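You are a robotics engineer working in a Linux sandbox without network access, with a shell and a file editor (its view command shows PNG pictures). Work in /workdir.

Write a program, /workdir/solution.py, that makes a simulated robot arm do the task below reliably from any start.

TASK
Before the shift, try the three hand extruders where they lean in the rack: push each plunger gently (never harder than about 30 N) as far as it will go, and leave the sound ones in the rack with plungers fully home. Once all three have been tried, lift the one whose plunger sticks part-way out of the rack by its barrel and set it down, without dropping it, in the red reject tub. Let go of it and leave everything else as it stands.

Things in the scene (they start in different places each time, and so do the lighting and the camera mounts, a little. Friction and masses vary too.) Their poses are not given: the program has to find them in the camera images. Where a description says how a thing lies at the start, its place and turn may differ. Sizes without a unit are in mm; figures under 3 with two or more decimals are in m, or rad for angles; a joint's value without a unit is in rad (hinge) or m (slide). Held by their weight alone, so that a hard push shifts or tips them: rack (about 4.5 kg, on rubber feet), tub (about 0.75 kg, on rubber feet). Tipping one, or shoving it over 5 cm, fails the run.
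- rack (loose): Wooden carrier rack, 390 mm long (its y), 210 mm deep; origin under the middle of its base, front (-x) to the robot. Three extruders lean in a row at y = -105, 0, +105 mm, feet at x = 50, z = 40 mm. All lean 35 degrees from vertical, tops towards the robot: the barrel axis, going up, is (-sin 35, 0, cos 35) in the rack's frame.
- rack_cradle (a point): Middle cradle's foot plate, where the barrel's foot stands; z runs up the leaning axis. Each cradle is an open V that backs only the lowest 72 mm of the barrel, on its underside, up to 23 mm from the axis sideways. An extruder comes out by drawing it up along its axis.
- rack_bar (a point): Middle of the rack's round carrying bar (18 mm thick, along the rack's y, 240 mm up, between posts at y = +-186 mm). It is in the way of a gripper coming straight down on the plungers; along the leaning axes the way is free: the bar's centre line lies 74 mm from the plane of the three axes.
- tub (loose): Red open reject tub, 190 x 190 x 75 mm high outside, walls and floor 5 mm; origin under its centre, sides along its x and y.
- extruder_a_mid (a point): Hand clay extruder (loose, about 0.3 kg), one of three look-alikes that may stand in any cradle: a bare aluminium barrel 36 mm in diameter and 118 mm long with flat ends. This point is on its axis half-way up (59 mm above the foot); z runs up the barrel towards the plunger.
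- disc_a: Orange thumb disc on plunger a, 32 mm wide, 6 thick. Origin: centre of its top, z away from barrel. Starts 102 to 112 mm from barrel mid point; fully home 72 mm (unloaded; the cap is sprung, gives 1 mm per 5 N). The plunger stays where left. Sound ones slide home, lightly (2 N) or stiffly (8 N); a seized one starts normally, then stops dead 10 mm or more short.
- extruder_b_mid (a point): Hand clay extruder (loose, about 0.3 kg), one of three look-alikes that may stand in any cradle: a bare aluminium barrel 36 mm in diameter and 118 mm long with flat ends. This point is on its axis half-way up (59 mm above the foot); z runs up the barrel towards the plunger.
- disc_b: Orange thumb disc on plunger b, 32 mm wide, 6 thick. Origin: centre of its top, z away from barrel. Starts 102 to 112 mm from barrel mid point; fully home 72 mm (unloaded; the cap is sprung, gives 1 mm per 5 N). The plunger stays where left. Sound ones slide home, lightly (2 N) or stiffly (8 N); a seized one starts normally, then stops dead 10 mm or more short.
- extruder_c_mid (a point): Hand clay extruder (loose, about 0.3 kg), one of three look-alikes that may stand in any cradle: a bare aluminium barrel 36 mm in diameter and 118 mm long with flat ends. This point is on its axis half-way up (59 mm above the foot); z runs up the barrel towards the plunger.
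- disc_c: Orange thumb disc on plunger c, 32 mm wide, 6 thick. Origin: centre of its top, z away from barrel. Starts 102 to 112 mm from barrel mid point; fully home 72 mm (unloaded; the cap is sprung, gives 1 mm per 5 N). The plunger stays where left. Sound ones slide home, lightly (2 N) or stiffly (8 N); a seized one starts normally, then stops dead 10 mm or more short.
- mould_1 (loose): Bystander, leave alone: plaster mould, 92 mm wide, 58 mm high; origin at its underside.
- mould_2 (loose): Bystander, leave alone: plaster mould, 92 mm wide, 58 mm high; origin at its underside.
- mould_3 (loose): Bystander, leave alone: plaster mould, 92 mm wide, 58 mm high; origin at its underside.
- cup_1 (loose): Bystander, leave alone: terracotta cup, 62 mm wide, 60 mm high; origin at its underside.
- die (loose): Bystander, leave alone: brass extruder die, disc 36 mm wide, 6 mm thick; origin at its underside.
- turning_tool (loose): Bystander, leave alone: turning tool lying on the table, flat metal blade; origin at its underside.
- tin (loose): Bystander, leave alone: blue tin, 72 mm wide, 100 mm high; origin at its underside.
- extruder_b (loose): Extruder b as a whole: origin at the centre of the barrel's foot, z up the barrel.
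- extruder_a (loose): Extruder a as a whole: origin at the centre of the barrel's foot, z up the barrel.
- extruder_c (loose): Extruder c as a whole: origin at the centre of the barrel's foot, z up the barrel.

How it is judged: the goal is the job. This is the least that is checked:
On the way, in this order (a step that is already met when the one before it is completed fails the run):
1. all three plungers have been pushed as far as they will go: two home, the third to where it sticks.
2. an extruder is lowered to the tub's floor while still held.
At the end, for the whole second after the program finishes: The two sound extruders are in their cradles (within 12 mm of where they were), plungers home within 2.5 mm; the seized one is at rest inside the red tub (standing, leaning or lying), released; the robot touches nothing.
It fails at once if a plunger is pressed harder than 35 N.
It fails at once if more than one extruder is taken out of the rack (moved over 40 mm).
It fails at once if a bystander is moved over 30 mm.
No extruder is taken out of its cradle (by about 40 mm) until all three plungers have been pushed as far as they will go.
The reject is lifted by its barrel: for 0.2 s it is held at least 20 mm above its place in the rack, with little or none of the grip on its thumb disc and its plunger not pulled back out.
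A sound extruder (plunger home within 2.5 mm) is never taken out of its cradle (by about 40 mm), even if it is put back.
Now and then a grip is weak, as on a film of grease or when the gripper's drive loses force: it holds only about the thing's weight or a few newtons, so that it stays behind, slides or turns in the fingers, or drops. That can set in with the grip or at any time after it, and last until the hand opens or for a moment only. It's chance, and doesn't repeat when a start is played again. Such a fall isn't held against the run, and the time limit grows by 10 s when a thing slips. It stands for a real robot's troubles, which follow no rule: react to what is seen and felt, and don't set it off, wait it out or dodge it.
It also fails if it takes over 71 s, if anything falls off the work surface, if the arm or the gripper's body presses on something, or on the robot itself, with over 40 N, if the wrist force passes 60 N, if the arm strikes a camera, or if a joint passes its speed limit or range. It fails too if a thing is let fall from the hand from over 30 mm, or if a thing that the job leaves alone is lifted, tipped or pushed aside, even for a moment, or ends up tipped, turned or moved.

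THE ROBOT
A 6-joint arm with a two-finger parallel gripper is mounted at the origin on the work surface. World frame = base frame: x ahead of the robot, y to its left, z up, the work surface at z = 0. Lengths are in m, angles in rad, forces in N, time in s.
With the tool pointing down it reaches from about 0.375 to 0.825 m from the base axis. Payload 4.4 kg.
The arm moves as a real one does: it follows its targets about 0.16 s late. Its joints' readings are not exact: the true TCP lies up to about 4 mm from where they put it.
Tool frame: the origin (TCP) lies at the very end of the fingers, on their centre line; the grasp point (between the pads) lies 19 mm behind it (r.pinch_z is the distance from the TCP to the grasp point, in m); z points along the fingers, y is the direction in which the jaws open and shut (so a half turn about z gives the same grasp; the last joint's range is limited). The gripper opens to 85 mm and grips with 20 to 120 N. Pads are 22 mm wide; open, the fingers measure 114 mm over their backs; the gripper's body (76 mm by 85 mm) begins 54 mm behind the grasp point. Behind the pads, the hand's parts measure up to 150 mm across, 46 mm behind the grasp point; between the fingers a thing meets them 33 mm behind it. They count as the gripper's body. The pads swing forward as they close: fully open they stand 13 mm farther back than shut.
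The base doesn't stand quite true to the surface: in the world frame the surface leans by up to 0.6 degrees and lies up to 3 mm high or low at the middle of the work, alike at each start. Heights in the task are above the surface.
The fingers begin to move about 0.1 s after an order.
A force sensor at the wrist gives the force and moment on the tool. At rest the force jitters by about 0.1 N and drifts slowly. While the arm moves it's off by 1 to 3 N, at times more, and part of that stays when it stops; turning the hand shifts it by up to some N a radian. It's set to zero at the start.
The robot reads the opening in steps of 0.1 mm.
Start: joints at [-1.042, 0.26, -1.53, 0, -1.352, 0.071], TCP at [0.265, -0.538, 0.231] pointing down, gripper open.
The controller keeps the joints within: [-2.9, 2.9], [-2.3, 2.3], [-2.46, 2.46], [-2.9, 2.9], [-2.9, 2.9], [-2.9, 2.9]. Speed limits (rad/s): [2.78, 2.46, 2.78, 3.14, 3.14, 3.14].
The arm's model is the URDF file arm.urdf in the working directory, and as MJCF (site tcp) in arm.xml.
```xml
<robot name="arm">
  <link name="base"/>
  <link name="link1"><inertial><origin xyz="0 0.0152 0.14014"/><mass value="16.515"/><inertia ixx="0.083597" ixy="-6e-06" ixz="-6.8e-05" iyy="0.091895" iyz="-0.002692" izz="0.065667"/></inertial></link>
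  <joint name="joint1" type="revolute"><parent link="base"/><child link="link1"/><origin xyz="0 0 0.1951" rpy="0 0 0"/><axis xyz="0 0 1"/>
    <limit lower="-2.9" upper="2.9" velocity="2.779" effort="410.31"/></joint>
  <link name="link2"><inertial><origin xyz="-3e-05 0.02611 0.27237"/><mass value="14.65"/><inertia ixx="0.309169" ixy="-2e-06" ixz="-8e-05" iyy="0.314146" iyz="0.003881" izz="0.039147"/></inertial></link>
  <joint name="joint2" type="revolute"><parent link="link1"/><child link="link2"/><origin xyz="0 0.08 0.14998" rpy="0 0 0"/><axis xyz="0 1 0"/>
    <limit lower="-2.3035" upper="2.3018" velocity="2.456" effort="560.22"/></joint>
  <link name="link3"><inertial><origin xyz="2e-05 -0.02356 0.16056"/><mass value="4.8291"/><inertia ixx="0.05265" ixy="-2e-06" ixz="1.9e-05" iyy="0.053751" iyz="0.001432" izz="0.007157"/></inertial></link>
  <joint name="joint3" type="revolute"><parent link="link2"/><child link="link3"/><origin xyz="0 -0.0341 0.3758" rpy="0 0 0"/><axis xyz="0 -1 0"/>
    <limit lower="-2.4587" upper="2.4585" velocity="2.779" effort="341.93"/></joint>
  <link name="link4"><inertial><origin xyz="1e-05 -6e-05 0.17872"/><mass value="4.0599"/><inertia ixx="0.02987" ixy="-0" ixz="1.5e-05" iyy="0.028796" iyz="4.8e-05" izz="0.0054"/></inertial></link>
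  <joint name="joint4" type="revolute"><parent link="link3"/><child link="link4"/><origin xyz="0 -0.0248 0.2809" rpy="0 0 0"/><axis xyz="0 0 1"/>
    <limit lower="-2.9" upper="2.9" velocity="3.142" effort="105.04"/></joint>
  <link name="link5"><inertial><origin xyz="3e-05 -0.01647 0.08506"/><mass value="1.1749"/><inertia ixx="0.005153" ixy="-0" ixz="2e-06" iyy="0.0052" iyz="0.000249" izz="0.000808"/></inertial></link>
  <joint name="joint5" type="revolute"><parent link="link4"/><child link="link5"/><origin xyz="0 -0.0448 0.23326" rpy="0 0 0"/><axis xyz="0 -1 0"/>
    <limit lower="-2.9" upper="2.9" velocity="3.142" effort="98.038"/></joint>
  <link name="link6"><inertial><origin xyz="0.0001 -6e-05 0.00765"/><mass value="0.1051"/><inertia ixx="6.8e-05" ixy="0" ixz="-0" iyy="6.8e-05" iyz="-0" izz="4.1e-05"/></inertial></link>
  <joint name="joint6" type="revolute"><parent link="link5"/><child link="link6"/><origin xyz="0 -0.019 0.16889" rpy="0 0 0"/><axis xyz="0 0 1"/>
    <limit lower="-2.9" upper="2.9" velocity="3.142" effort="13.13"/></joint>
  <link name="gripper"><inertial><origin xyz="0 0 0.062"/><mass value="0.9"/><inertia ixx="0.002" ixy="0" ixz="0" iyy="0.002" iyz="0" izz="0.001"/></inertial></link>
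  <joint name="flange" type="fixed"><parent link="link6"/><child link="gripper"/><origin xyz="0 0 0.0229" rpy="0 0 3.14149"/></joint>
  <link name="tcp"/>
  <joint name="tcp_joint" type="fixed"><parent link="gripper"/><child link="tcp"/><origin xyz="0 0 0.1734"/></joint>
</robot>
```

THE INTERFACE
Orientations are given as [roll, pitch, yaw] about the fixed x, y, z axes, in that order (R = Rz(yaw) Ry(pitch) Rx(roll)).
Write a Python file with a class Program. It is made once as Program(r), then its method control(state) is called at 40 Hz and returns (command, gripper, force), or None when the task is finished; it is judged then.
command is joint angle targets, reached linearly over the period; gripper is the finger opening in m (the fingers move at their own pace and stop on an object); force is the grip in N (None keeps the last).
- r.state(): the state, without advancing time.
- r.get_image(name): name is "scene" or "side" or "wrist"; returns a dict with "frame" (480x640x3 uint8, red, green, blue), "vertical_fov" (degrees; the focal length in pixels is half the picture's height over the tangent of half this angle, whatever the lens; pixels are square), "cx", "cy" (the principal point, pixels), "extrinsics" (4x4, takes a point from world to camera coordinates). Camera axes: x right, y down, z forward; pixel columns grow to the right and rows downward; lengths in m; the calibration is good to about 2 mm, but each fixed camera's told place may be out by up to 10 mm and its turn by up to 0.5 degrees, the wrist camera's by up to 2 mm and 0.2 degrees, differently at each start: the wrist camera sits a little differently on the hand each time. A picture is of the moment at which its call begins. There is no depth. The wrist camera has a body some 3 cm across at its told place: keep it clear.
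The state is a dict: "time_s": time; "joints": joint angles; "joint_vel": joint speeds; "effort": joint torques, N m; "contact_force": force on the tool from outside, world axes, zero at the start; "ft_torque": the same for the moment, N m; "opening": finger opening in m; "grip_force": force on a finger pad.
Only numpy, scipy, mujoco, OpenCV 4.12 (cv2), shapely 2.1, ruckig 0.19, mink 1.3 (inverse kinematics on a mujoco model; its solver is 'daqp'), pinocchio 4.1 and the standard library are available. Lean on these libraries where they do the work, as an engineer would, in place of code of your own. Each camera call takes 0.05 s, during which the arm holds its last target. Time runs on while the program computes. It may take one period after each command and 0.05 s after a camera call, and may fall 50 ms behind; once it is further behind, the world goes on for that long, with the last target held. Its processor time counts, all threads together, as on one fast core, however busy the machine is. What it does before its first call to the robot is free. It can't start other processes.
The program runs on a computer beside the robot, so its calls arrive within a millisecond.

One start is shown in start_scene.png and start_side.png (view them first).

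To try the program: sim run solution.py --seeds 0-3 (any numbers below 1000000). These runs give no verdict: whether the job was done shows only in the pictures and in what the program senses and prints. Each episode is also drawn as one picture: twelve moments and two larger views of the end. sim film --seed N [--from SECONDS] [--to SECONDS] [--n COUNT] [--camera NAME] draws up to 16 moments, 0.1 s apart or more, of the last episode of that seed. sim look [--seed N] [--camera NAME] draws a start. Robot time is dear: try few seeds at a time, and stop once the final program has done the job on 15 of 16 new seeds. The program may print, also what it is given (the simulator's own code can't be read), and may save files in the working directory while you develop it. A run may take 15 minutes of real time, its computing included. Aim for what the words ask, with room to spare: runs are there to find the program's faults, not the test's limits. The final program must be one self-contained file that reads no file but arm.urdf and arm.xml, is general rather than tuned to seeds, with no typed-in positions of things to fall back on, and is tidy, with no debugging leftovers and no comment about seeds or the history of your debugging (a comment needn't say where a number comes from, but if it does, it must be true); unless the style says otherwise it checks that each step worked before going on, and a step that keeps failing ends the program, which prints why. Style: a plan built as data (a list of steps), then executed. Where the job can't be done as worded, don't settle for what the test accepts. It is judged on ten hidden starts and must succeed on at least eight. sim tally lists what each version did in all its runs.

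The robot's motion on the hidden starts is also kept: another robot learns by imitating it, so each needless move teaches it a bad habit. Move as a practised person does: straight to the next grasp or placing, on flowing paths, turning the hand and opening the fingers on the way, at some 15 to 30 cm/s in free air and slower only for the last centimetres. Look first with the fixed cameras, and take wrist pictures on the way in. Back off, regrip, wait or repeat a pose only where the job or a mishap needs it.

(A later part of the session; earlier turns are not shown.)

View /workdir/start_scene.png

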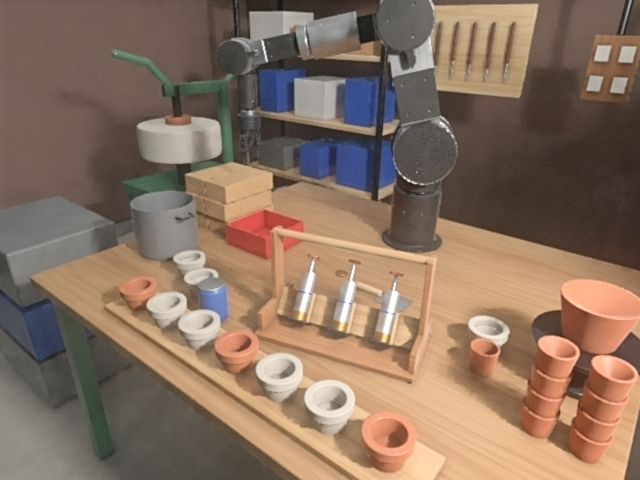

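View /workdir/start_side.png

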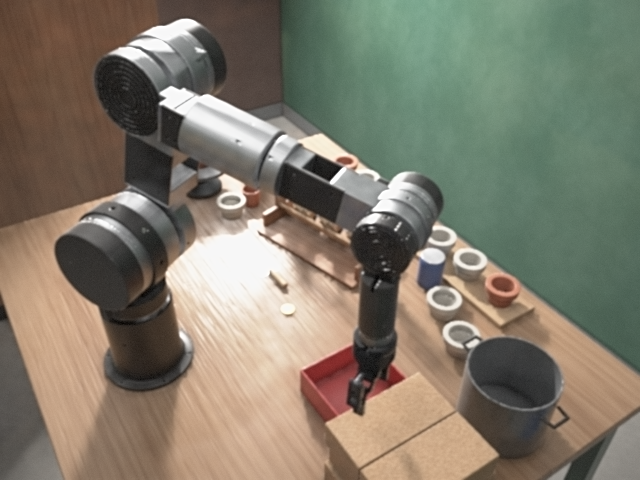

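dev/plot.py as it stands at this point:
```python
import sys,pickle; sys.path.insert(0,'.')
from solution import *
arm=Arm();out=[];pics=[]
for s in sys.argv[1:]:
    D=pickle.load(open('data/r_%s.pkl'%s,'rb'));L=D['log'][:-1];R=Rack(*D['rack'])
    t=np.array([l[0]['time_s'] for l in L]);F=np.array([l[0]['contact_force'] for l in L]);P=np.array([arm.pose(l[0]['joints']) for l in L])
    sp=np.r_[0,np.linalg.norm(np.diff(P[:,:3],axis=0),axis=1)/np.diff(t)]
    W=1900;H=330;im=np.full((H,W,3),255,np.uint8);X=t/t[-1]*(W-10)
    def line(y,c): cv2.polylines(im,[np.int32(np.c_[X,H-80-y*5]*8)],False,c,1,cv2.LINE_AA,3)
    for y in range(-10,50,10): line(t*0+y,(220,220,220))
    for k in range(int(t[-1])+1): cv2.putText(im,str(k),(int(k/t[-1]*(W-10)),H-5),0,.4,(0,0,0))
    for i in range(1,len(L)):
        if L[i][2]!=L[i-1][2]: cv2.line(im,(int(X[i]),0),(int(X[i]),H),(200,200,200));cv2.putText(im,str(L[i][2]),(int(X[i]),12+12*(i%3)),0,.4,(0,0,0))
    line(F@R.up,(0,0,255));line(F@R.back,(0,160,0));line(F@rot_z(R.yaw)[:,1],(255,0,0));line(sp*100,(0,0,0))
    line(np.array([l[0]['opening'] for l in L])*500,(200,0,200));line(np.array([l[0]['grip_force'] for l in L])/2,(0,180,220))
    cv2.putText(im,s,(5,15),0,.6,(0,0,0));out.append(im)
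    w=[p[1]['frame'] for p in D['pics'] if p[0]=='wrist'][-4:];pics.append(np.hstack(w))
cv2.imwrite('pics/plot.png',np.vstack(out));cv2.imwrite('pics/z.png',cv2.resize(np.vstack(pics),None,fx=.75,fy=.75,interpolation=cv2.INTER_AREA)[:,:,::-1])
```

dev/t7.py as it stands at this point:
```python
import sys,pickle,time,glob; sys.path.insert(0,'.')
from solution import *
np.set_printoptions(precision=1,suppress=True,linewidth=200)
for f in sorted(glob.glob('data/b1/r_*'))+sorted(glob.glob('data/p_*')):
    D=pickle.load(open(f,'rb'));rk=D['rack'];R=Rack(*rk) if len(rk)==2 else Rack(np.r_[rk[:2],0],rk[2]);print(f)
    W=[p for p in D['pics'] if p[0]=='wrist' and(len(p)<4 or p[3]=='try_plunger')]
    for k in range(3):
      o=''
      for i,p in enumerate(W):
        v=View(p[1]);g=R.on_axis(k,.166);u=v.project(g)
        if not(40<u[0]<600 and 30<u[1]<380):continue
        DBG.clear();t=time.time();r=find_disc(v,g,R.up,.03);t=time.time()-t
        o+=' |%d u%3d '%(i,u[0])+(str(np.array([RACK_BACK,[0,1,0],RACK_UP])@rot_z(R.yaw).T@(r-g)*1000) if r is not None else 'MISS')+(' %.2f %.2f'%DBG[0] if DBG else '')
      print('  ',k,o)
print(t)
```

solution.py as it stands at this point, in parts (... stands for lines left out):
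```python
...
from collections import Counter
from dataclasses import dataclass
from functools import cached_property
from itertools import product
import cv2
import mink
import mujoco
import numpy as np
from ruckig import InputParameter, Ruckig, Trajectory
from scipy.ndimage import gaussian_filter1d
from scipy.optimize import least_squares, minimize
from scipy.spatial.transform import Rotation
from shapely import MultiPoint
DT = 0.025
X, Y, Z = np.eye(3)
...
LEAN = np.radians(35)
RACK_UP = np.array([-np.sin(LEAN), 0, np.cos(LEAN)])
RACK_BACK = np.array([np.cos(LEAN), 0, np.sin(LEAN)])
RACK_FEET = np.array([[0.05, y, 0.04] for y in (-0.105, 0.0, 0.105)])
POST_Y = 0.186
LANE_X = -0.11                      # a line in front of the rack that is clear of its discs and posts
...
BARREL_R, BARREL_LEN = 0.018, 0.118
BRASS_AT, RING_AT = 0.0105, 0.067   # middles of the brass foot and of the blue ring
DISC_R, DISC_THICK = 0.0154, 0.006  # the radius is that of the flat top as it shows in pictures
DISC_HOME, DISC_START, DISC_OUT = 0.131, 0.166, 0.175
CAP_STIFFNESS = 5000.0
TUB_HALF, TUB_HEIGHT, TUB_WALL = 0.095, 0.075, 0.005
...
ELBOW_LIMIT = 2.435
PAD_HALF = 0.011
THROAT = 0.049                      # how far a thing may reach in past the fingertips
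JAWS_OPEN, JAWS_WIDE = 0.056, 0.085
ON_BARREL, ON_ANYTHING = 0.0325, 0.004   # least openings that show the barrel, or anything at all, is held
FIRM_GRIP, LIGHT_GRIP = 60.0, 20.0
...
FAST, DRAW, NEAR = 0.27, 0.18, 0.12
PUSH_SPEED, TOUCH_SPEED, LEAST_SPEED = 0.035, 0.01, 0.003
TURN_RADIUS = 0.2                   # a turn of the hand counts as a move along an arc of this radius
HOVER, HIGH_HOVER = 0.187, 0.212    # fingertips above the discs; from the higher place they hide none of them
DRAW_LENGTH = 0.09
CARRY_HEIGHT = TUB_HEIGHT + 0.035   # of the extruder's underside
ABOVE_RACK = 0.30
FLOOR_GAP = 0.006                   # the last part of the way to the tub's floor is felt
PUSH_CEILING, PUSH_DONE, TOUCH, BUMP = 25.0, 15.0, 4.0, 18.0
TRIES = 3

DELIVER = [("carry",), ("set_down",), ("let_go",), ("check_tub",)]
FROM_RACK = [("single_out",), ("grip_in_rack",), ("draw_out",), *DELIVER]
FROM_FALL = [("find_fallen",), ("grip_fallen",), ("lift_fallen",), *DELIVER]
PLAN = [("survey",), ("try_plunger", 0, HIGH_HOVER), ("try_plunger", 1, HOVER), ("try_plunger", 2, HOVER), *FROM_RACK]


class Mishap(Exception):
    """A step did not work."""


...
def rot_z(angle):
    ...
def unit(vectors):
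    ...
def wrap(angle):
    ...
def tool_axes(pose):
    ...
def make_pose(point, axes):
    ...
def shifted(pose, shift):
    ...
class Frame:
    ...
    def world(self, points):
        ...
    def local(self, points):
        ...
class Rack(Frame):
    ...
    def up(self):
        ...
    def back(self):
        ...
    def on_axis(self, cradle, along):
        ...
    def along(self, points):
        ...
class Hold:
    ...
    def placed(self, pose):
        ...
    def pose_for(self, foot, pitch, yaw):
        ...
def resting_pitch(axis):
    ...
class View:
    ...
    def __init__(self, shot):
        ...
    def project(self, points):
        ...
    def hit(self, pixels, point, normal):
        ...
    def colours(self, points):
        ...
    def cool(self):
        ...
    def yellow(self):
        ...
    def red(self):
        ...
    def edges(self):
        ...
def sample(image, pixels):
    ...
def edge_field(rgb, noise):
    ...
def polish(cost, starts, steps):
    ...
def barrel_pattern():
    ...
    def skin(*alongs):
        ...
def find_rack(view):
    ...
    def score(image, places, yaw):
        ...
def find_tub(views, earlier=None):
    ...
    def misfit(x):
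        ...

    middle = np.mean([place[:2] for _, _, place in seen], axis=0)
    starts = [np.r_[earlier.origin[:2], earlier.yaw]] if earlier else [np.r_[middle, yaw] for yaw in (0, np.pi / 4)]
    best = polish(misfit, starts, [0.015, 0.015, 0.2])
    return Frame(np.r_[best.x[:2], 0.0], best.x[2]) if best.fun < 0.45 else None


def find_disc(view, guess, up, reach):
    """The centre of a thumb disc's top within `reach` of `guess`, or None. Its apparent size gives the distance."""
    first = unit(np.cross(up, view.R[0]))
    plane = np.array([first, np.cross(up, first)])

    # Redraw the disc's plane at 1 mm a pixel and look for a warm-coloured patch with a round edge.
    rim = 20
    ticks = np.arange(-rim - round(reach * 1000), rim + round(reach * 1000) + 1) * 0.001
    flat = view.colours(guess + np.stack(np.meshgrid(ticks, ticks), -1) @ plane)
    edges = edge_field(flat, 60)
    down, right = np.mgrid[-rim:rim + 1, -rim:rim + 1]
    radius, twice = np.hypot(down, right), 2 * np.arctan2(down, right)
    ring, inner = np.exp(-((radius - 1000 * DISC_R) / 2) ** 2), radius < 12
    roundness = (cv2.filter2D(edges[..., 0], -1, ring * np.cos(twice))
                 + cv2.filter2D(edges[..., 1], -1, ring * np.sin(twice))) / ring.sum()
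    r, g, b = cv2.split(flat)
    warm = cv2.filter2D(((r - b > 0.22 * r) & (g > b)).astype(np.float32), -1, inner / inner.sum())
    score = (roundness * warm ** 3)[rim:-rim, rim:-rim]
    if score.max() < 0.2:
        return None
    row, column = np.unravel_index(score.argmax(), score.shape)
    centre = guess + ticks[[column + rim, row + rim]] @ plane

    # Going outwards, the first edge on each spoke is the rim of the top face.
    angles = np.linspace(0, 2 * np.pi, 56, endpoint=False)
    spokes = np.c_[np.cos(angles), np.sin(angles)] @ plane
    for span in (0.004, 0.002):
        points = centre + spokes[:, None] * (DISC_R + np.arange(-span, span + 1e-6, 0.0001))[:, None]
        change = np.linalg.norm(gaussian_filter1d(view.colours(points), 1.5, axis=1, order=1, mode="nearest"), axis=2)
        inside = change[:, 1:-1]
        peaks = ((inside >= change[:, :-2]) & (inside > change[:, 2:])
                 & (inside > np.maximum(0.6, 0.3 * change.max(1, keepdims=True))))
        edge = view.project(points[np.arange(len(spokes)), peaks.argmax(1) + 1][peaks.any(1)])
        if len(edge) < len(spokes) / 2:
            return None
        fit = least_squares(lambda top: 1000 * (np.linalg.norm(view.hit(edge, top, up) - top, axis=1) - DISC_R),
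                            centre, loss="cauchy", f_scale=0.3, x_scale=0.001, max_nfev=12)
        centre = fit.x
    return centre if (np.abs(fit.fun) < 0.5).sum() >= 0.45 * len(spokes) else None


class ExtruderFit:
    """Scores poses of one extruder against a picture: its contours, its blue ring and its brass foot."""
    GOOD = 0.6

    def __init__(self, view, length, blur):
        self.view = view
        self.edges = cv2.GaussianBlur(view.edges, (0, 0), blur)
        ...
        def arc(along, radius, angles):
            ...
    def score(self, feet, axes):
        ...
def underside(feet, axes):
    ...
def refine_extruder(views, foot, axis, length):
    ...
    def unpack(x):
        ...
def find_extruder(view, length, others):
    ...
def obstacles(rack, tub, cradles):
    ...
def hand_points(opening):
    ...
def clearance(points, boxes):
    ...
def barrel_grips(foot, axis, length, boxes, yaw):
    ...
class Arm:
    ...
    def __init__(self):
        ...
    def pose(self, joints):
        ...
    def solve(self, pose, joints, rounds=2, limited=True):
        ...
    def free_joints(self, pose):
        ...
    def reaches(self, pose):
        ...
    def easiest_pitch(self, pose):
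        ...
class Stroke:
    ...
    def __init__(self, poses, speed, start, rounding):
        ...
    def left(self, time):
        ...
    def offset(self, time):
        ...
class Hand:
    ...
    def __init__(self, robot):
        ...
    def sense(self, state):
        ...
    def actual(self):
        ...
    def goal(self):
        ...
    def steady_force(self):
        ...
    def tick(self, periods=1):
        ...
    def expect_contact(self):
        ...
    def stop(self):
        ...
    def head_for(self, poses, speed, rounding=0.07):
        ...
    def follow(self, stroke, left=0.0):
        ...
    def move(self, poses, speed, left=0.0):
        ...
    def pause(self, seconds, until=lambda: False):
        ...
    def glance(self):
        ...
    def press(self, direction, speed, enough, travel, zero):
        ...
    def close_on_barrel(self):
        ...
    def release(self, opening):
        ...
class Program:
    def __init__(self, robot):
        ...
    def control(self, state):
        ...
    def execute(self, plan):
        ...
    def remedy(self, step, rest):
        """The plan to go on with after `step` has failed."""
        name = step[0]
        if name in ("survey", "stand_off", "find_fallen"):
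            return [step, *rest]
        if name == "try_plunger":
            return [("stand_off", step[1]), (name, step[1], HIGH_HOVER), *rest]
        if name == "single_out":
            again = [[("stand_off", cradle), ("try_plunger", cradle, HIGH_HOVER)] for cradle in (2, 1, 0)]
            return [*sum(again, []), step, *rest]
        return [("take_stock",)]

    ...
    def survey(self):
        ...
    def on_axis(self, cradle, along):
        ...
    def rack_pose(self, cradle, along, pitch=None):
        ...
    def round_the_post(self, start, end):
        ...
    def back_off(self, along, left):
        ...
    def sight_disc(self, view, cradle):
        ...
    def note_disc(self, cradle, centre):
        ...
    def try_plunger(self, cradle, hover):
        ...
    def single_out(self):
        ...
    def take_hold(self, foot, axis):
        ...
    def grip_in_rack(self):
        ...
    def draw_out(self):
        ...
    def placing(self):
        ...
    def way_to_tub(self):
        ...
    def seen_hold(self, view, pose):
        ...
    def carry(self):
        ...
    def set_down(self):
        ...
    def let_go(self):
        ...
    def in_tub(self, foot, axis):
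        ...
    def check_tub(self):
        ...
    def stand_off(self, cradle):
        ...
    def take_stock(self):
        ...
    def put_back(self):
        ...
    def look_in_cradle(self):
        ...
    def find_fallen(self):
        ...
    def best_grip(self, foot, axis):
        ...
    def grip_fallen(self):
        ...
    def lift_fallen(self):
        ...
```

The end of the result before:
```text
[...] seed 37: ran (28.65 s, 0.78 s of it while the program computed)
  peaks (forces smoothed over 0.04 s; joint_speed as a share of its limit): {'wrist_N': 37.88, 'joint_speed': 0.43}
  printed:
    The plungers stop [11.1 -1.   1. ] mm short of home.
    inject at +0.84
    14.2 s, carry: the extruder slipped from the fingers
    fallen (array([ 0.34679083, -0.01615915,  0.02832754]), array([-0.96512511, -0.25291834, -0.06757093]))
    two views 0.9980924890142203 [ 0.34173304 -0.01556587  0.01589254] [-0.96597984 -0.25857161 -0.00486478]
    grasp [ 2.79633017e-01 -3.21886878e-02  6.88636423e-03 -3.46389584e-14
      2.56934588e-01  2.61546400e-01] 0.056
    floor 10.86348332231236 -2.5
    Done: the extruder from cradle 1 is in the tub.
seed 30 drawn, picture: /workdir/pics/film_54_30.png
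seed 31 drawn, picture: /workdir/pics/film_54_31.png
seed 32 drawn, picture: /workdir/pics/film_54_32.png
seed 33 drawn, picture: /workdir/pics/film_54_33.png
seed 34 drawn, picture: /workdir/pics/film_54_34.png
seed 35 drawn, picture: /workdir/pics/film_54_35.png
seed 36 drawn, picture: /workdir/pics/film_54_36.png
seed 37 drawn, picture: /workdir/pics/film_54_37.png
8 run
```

```bash
cd /workdir; mkdir -p data/b2; cp data/r_3?.pkl data/b2; sed -i "s/w=\[p\[1\]\['frame'\] for p in D\['pics'\] if p\[0\]=='wrist'\]\[-4:\]/w=[p[1]['frame'] for p in D['pics'] if p[0]=='wrist'][:4]/" dev/plot.py; python dev/plot.py 30 32 33 34 37; sim film --seed 30 --from 9.5 --to 13 --n 12 --camera wrist
```

View /workdir/pics/plot.png

View /workdir/pics/z.png

```text
picture: /workdir/pics/part_1_30.png
```

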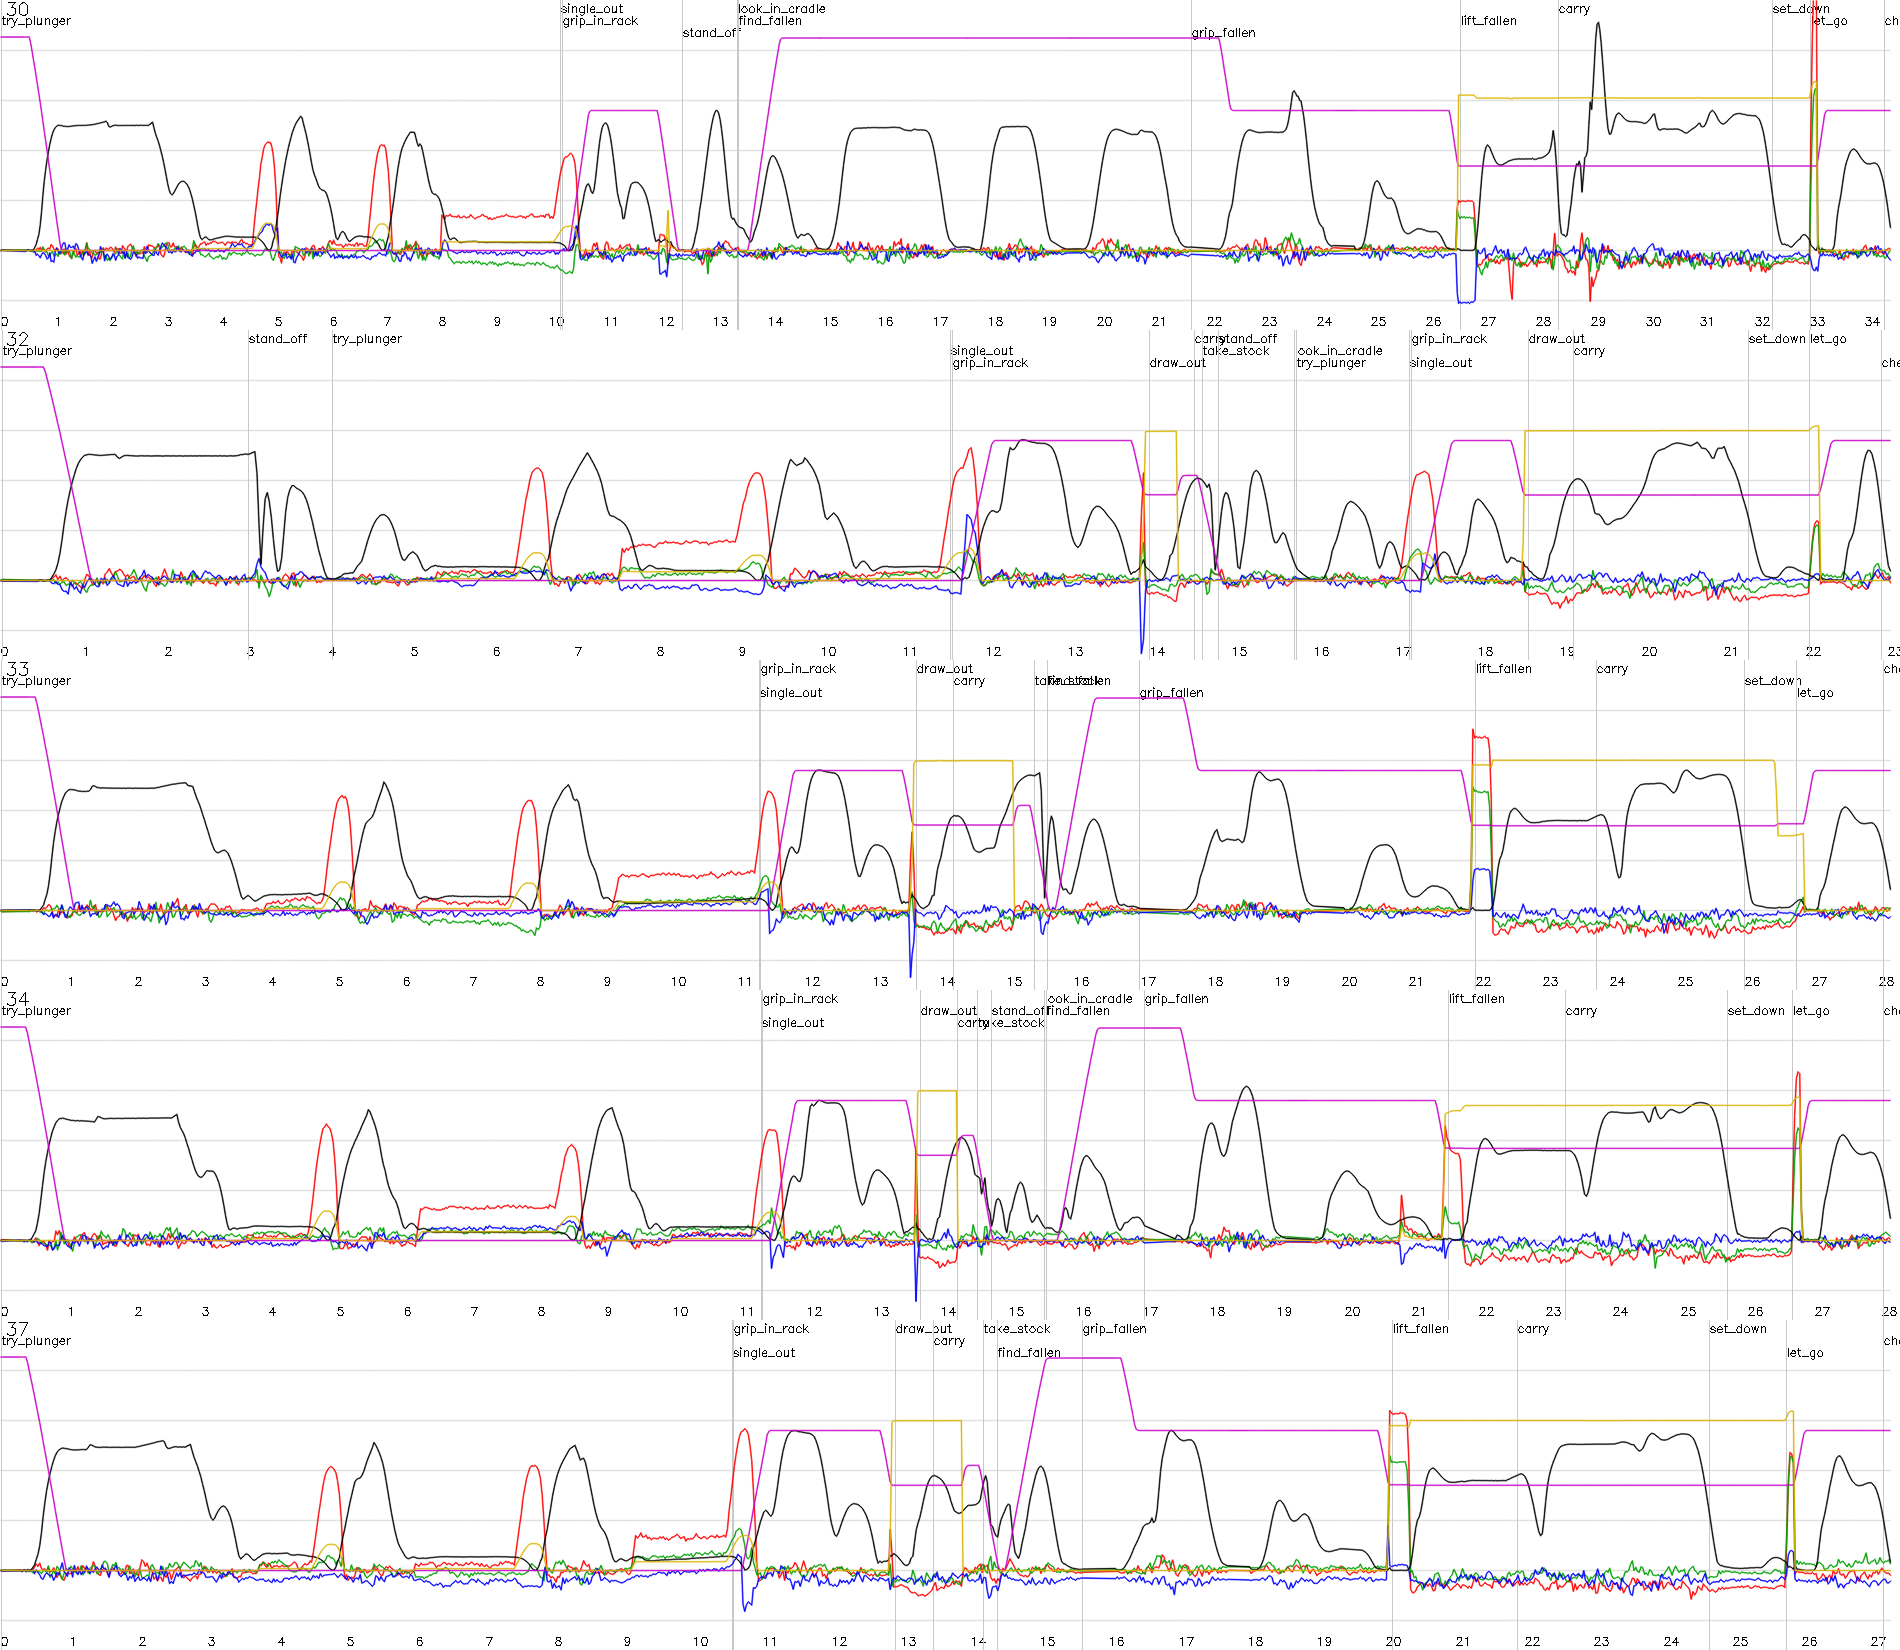

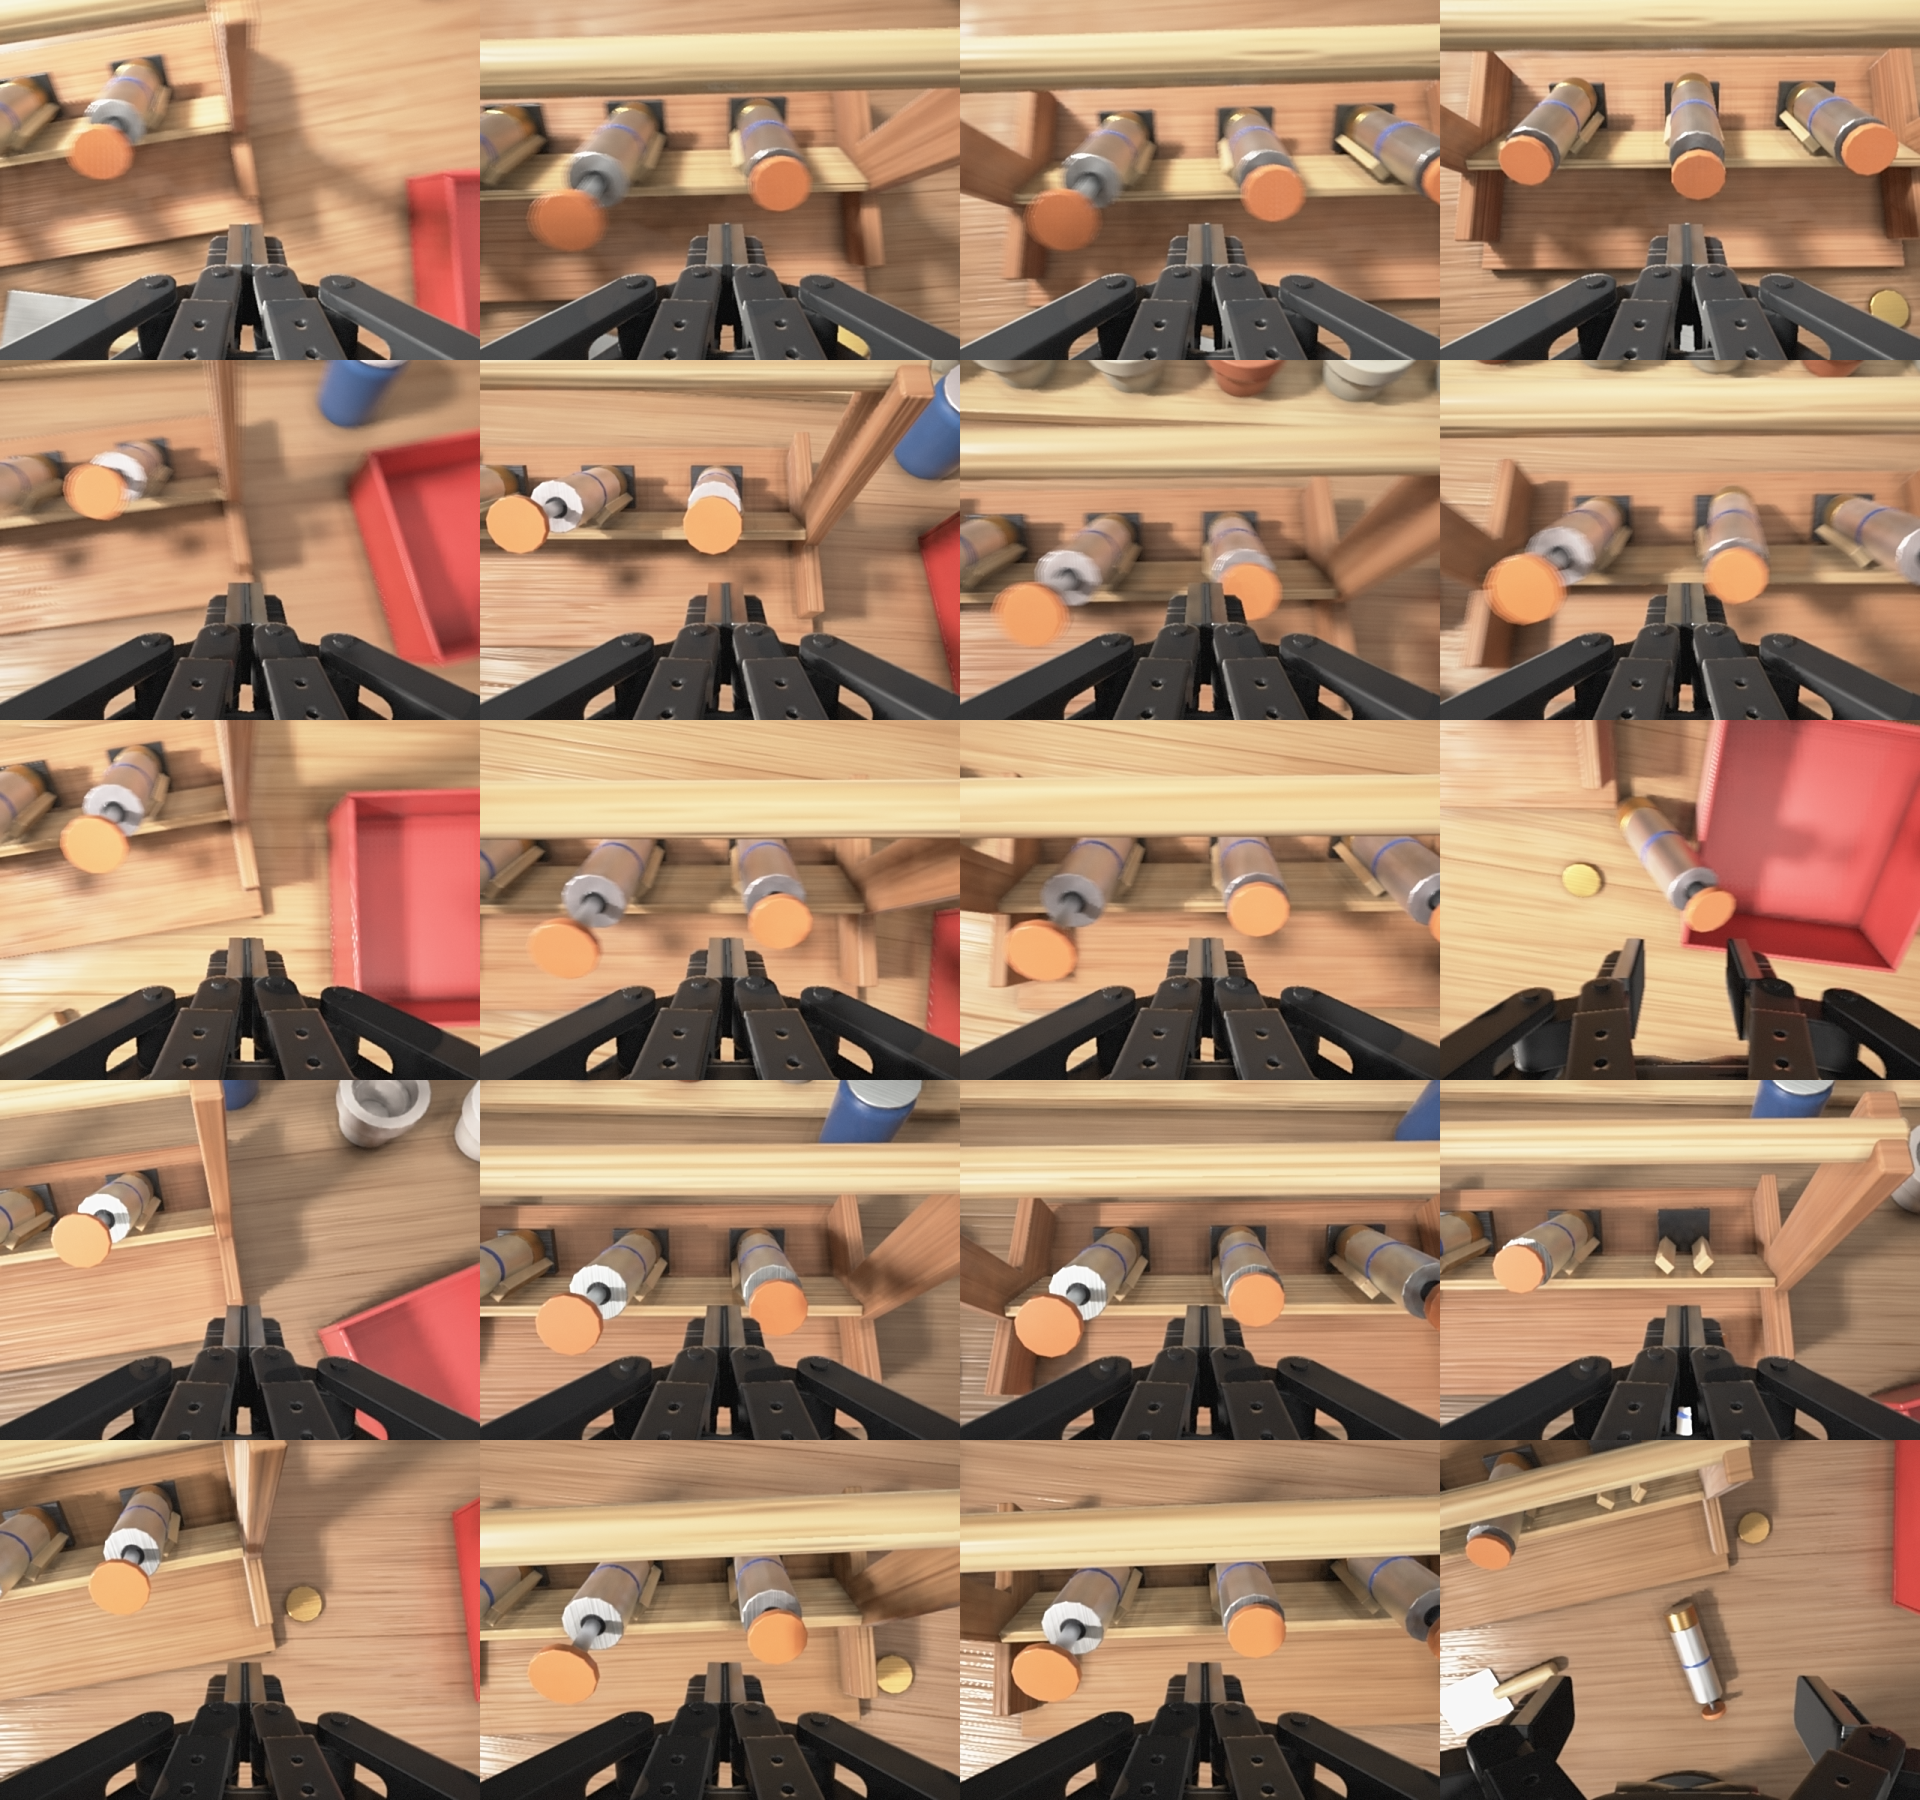

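```bash
cd /workdir; python - <<'E'
s=open('solution.py').read()
a=s.index("    # Going outwards, the first edge");b=s.index("class ExtruderFit")
s=s[:a]+'''    # Going outwards, the first edge on each spoke is the rim of the top face. A moving camera smears the disc,
    # which draws that edge in on the two sides that face the movement.
    angles = np.linspace(0, 2 * np.pi, 56, endpoint=False)
    spokes = np.c_[np.cos(angles), np.sin(angles)] @ plane
    drift = unit(velocity - unit(centre - view.eye) * (velocity @ up) / (unit(centre - view.eye) @ up))
    facing, smear = np.abs(spokes @ drift), 0.0
    for span in (0.005, 0.0025):
        radii = (DISC_R - smear * facing)[:, None] + np.arange(-span, span + 1e-6, 0.0001)
        points = centre + spokes[:, None] * radii[..., None]
        change = np.linalg.norm(gaussian_filter1d(view.colours(points), 1.5, axis=1, order=1, mode="nearest"), axis=2)
        inside = change[:, 1:-1]
        peaks = ((inside >= change[:, :-2]) & (inside > change[:, 2:])
                 & (inside > np.maximum(0.5, 0.3 * change.max(1, keepdims=True))))
        found = peaks.any(1)
        if found.mean() < 0.5:
            return None
        edge = view.project(points[np.arange(len(spokes)), peaks.argmax(1) + 1][found])

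        def misfit(x):
            return 1000 * (np.linalg.norm(view.hit(edge, x[:3], up) - x[:3], axis=1) - DISC_R + x[3] * facing[found])

        most = 1e-5 + HALF_EXPOSURE * np.linalg.norm(velocity)
        fit = least_squares(misfit, np.r_[centre, most / 2], loss="cauchy", f_scale=0.3, x_scale=0.001, max_nfev=12,
                            bounds=([-np.inf] * 3 + [0], [np.inf] * 3 + [most]))
        centre, smear = fit.x[:3], fit.x[3]
    DBG.append((smear * 1000, (np.abs(fit.fun) < 0.5).sum() / 56, score.max()))
    return centre if (np.abs(fit.fun) < 0.5).sum() >= 0.4 * len(spokes) else None


DBG = []
HALF_EXPOSURE = 0.015


'''+s[b:]
s=s.replace("def find_disc(view, guess, up, reach):","def find_disc(view, guess, up, reach, velocity=np.zeros(3)):")
open('solution.py','w').write(s)
E
cat > dev/t12.py <<'E'
import sys,pickle,time,glob; sys.path.insert(0,'.');sys.path.insert(0,'dev')
from solution import *
np.set_printoptions(precision=1,suppress=True,linewidth=200)
arm=Arm();A=[]
def vel(st):
    q=np.array(st['joints']);return (arm.pose(q+.01*np.array(st['joint_vel']))-arm.pose(q))[:3]/.01
for f in sorted(glob.glob('data/b2/r_*')+glob.glob('data/b1/r_*')):
    D=pickle.load(open(f,'rb'));R=Rack(*D['rack']);L=D['log'][:-1]
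    if not D['stops']:continue
    P=np.array([arm.pose(l[0]['joints']) for l in L]);F=np.array([l[0]['contact_force'] for l in L])@R.up;t=np.array([l[0]['time_s'] for l in L])
    loc=R.local(P[:,:3]);S=R.along(P[:,:3])-.011*np.sin(P[:,4]+LEAN)
    for p in [p for p in D['pics'] if p[3]=='try_plunger' and p[2]['time_s']<11]:
        i0=np.searchsorted(t,p[2]['time_s']);k=int(round(loc[i0+35,1]/.105))+1
        m=np.arange(i0+10,i0+75);m=m[(S[m]>.152)&(S[m]<.18)];on=np.nan
        if len(m) and np.median(F[m[-8:]])>5: i=m[np.argmax(F[m]>4)];on=(S[i]+F[i]/5000)*1000
        o='%s %d on %.1f v %.2f'%(f,k,on,np.linalg.norm(vel(p[2])))
        for v in(np.zeros(3),vel(p[2])):
            DBG.clear();t0=time.time();r=find_disc(View(p[1]),R.on_axis(k,.166),R.up,.02,v);t0=time.time()-t0
            o+=' | '+('MISS' if r is None else 's %.1f y %.1f'%(R.along(r)*1000,(R.local(r)-RACK_FEET[k])[1]*1000))+(' (%.1f %.2f %.2f)'%DBG[0] if DBG else '')
        print(o,'%.0fms'%(t0*1000))
E
python dev/t12.py; python - <<'E'
import pickle
L=pickle.load(open('/workdir/data/b2/r_33.pkl','rb'))['log']
for l in L[-130:-50:4]: print(l[2],round(l[0]['time_s'],2),l[1][1:],round(l[0]['grip_force'],1),l[0]['opening'],l[0]['contact_force'].round(1))
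E
```

```text
data/b1/r_13.pkl 0 on 169.7 v 0.28 | s 171.3 y -0.5 (0.0 0.80 0.62) | s 171.1 y -0.4 (0.0 0.82 0.62) 12ms
data/b1/r_13.pkl 1 on nan v 0.25 | s 167.7 y -0.7 (0.0 0.77 0.56) | s 168.0 y -0.8 (0.0 0.75 0.56) 12ms
data/b1/r_13.pkl 2 on nan v 0.21 | s 169.0 y -1.7 (0.0 0.86 0.66) | s 169.6 y -2.0 (0.1 0.88 0.66) 12ms
data/b1/r_14.pkl 0 on 163.3 v 0.28 | s 164.7 y 0.2 (0.0 0.82 0.62) | s 164.4 y 0.3 (0.0 0.80 0.62) 12ms
data/b1/r_14.pkl 1 on nan v 0.25 | s 170.3 y -0.2 (0.0 0.82 0.64) | s 170.2 y -0.2 (0.0 0.82 0.64) 13ms
data/b1/r_14.pkl 2 on nan v 0.23 | s 164.3 y -0.8 (0.0 0.86 0.66) | s 164.4 y -0.8 (0.0 0.86 0.66) 13ms
data/b1/r_2.pkl 0 on 161.8 v 0.26 | s 164.8 y -0.4 (0.0 0.71 0.63) | s 164.7 y -0.3 (0.0 0.70 0.63) 12ms
data/b1/r_2.pkl 1 on nan v 0.25 | s 164.8 y 0.9 (0.0 0.57 0.57) | s 166.4 y -0.0 (0.4 0.54 0.57) 12ms
data/b1/r_2.pkl 2 on nan v 0.26 | s 170.6 y -1.4 (0.0 0.68 0.71) | s 170.6 y -1.4 (0.0 0.70 0.71) 12ms
data/b1/r_21.pkl 0 on nan v 0.28 | s 163.8 y -1.5 (0.0 0.79 0.61) | s 164.6 y -1.8 (0.1 0.84 0.61) 11ms
data/b1/r_21.pkl 1 on nan v 0.24 | s 166.0 y -0.5 (0.0 0.80 0.56) | s 169.8 y -2.5 (0.5 0.80 0.56) 12ms
data/b1/r_21.pkl 2 on 167.0 v 0.21 | s 168.5 y -1.6 (0.0 0.95 0.68) | s 171.3 y -2.9 (0.4 0.98 0.68) 11ms
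data/b1/r_3.pkl 0 on nan v 0.26 | s 173.4 y -0.1 (0.0 0.80 0.63) | s 175.3 y -1.2 (0.6 0.84 0.63) 11ms
data/b1/r_3.pkl 1 on nan v 0.22 | s 165.4 y -0.2 (0.0 0.75 0.63) | s 165.8 y -0.5 (0.0 0.77 0.63) 12ms
data/b1/r_3.pkl 2 on 167.8 v 0.25 | s 169.0 y -0.5 (0.0 0.82 0.64) | s 167.0 y 0.5 (0.0 0.84 0.64) 12ms
data/b1/r_4.pkl 0 on nan v 0.27 | s 169.8 y -1.4 (0.0 0.80 0.56) | s 170.0 y -1.5 (0.0 0.79 0.56) 14ms
data/b1/r_4.pkl 0 on nan v 0.07 | s 169.3 y -0.6 (0.0 0.79 0.54) | s 169.9 y -0.7 (0.1 0.79 0.54) 15ms
data/b1/r_4.pkl 1 on 163.5 v 0.25 | s 158.5 y 0.6 (0.0 0.82 0.57) | s 162.4 y -1.3 (0.5 0.80 0.57) 13ms
data/b1/r_4.pkl 2 on nan v 0.27 | s 162.4 y -1.4 (0.0 0.89 0.70) | s 163.5 y -1.9 (0.2 0.89 0.70) 12ms
data/b1/r_6.pkl 0 on nan v 0.25 | s 166.1 y -0.0 (0.0 0.91 0.59) | s 166.3 y -0.1 (0.0 0.91 0.59) 14ms
data/b1/r_6.pkl 0 on nan v 0.07 | s 165.5 y 0.4 (0.0 0.71 0.45) | s 167.0 y 0.3 (0.3 0.71 0.45) 12ms
data/b1/r_6.pkl 1 on 168.0 v 0.25 | s 170.9 y -0.1 (0.0 0.96 0.58) | s 171.2 y -0.2 (0.0 0.96 0.58) 12ms
data/b1/r_6.pkl 1 on 168.0 v 0.08 | MISS | MISS 3ms
data/b1/r_6.pkl 1 on 168.0 v 0.02 | MISS | MISS 3ms
data/b1/r_6.pkl 2 on nan v 0.26 | s 168.2 y -0.9 (0.0 0.98 0.71) | s 168.9 y -1.3 (0.1 0.98 0.71) 12ms
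data/b1/r_6.pkl 2 on nan v 0.08 | s 166.7 y 0.3 (0.0 0.75 0.43) | s 166.7 y 0.3 (0.0 0.73 0.43) 11ms
data/b1/r_7.pkl 0 on nan v 0.26 | s 168.3 y 0.4 (0.0 0.96 0.67) | s 169.5 y 0.1 (0.1 0.96 0.67) 11ms
data/b1/r_7.pkl 1 on 164.5 v 0.23 | s 164.1 y 0.6 (0.0 0.88 0.65) | s 164.0 y 0.6 (0.0 0.88 0.65) 12ms
data/b1/r_7.pkl 2 on nan v 0.25 | s 169.0 y -0.7 (0.0 0.95 0.70) | s 169.8 y -1.1 (0.1 0.95 0.70) 11ms
data/b2/r_30.pkl 0 on nan v 0.25 | s 152.8 y -2.5 (0.0 0.55 0.62) | s 163.0 y -4.7 (2.8 0.73 0.62) 12ms
data/b2/r_30.pkl 1 on nan v 0.26 | s 136.6 y 9.1 (0.0 0.48 0.50) | s 161.9 y -3.3 (2.5 0.73 0.50) 16ms
data/b2/r_30.pkl 2 on 167.9 v 0.24 | s 158.6 y -2.1 (0.0 0.46 0.52) | s 165.1 y -3.2 (2.5 0.59 0.52) 16ms
data/b2/r_31.pkl 0 on nan v 0.24 | s 174.5 y -0.5 (0.0 0.88 0.62) | s 174.8 y -0.6 (0.0 0.89 0.62) 12ms
data/b2/r_31.pkl 1 on nan v 0.24 | s 162.8 y 0.1 (0.0 0.91 0.71) | s 163.1 y -0.0 (0.0 0.89 0.71) 12ms
data/b2/r_31.pkl 2 on 164.9 v 0.23 | s 164.6 y 0.2 (0.0 0.88 0.71) | s 165.6 y -0.3 (0.1 0.89 0.71) 11ms
data/b2/r_32.pkl 0 on nan v 0.25 | s 168.4 y -7.3 (0.0 0.59 0.65) | s 179.9 y -8.3 (3.8 0.75 0.65) 13ms
data/b2/r_32.pkl 0 on nan v 0.00 | s 171.8 y -8.0 (0.0 0.82 0.62) | s 172.2 y -8.0 (0.1 0.82 0.62) 11ms
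data/b2/r_32.pkl 1 on 167.5 v 0.23 | s 159.7 y 1.7 (0.0 0.50 0.50) | s 174.2 y -7.7 (3.5 0.73 0.50) 17ms
data/b2/r_32.pkl 2 on nan v 0.23 | s 151.1 y 3.0 (0.0 0.52 0.60) | s 173.1 y -8.2 (3.3 0.70 0.60) 12ms
data/b2/r_33.pkl 0 on nan v 0.25 | s 171.7 y 0.6 (0.0 0.66 0.60) | s 177.3 y -1.8 (0.8 0.64 0.60) 13ms
data/b2/r_33.pkl 1 on nan v 0.22 | s 162.7 y 0.3 (0.0 0.54 0.45) | s 173.0 y -4.2 (2.1 0.57 0.45) 12ms
data/b2/r_33.pkl 2 on 167.3 v 0.24 | s 165.0 y -0.7 (0.0 0.48 0.56) | s 170.1 y -2.7 (1.5 0.52 0.56) 11ms
data/b2/r_34.pkl 0 on nan v 0.25 | s 169.2 y 0.2 (0.0 0.93 0.59) | s 172.0 y -0.9 (0.3 0.91 0.59) 12ms
data/b2/r_34.pkl 1 on 164.3 v 0.23 | s 163.9 y 0.4 (0.0 0.89 0.57) | s 164.0 y 0.4 (0.0 0.89 0.57) 12ms
data/b2/r_34.pkl 2 on nan v 0.26 | s 165.9 y -1.0 (0.0 0.95 0.71) | s 167.0 y -1.5 (0.2 0.95 0.71) 11ms
data/b2/r_35.pkl 0 on nan v 0.24 | s 165.8 y -0.2 (0.0 0.79 0.63) | s 167.6 y -0.8 (0.3 0.88 0.63) 12ms
data/b2/r_35.pkl 1 on nan v 0.24 | s 163.1 y -0.5 (0.0 0.84 0.69) | s 163.2 y -0.6 (0.0 0.84 0.69) 12ms
data/b2/r_35.pkl 2 on 166.9 v 0.23 | s 164.8 y -0.3 (0.0 0.84 0.70) | s 165.6 y -0.6 (0.1 0.84 0.70) 11ms
data/b2/r_36.pkl 0 on nan v 0.25 | s 165.5 y 0.0 (0.0 0.88 0.58) | s 165.7 y -0.1 (0.0 0.88 0.58) 15ms
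data/b2/r_36.pkl 1 on nan v 0.25 | s 164.5 y -0.1 (0.0 0.86 0.71) | s 164.6 y -0.1 (0.0 0.84 0.71) 14ms
data/b2/r_36.pkl 2 on 166.6 v 0.20 | s 165.3 y 0.2 (0.0 0.89 0.71) | s 169.7 y -1.9 (0.5 0.91 0.71) 11ms
data/b2/r_37.pkl 0 on nan v 0.25 | s 165.4 y 0.5 (0.0 0.86 0.51) | s 166.8 y -0.4 (0.6 0.75 0.51) 12ms
data/b2/r_37.pkl 1 on nan v 0.23 | s 166.3 y 0.6 (0.0 0.86 0.55) | s 170.4 y -1.6 (0.6 0.88 0.55) 11ms
data/b2/r_37.pkl 2 on 162.8 v 0.25 | s 162.5 y -0.2 (0.0 0.93 0.68) | s 163.3 y -0.6 (0.1 0.93 0.68) 11ms
carry 24.98 (0.0, 60.0) 60.1 0.033864 [ 0.1 -1.4 -4.9]
carry 25.07 (0.0, 60.0) 60.1 0.033864 [ 1.5 -2.9 -3.3]
carry 25.18 (0.0, 60.0) 60.1 0.033864 [ 0.3 -1.8 -4.3]
carry 25.27 (0.0, 60.0) 60.1 0.033864 [ 0.8 -1.1 -3.8]
carry 25.38 (0.0, 60.0) 60.1 0.033864 [ 1.5 -0.2 -4.9]
carry 25.48 (0.0, 60.0) 60.1 0.033864 [ 1.8 -0.7 -5.4]
carry 25.57 (0.0, 20.0) 60.1 0.033864 [ 0.   0.5 -6.1]
carry 25.68 (0.0, 20.0) 60.1 0.033864 [-0.5 -1.  -5.2]
carry 25.77 (0.0, 20.0) 60.1 0.033864 [ 1.  -0.1 -4.9]
carry 25.88 (0.0, 20.0) 60.1 0.033864 [ 1.8  0.1 -3.7]
carry 25.98 (0.0, 20.0) 60.1 0.033864 [-0.  -0.7 -5.2]
set_down 26.07 (0.0, 20.0) 60.1 0.033864 [ 0.4 -0.6 -5.2]
set_down 26.18 (0.0, 20.0) 60.1 0.033864 [ 0.9 -0.5 -4. ]
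set_down 26.27 (0.0, 20.0) 60.1 0.033864 [ 0.3 -1.1 -3.8]
set_down 26.38 (0.0, 20.0) 60.1 0.033864 [-0.  -0.9 -3.9]
set_down 26.48 (0.0, 20.0) 47.4 0.03417 [ 0.1 -0.9 -3.4]
set_down 26.57 (0.0, 20.0) 29.8 0.03468 [ 0.1 -0.5 -4.3]
set_down 26.68 (0.0, 20.0) 29.9 0.03468 [ 0.  -0.4 -4. ]
let_go 26.77 (0.056, 20.0) 30.1 0.03468 [ 1.1 -0.8 -1.1]
let_go 26.88 (0.056, 20.0) 30.7 0.03468 [ 1.8 -0.5  2.1]
```

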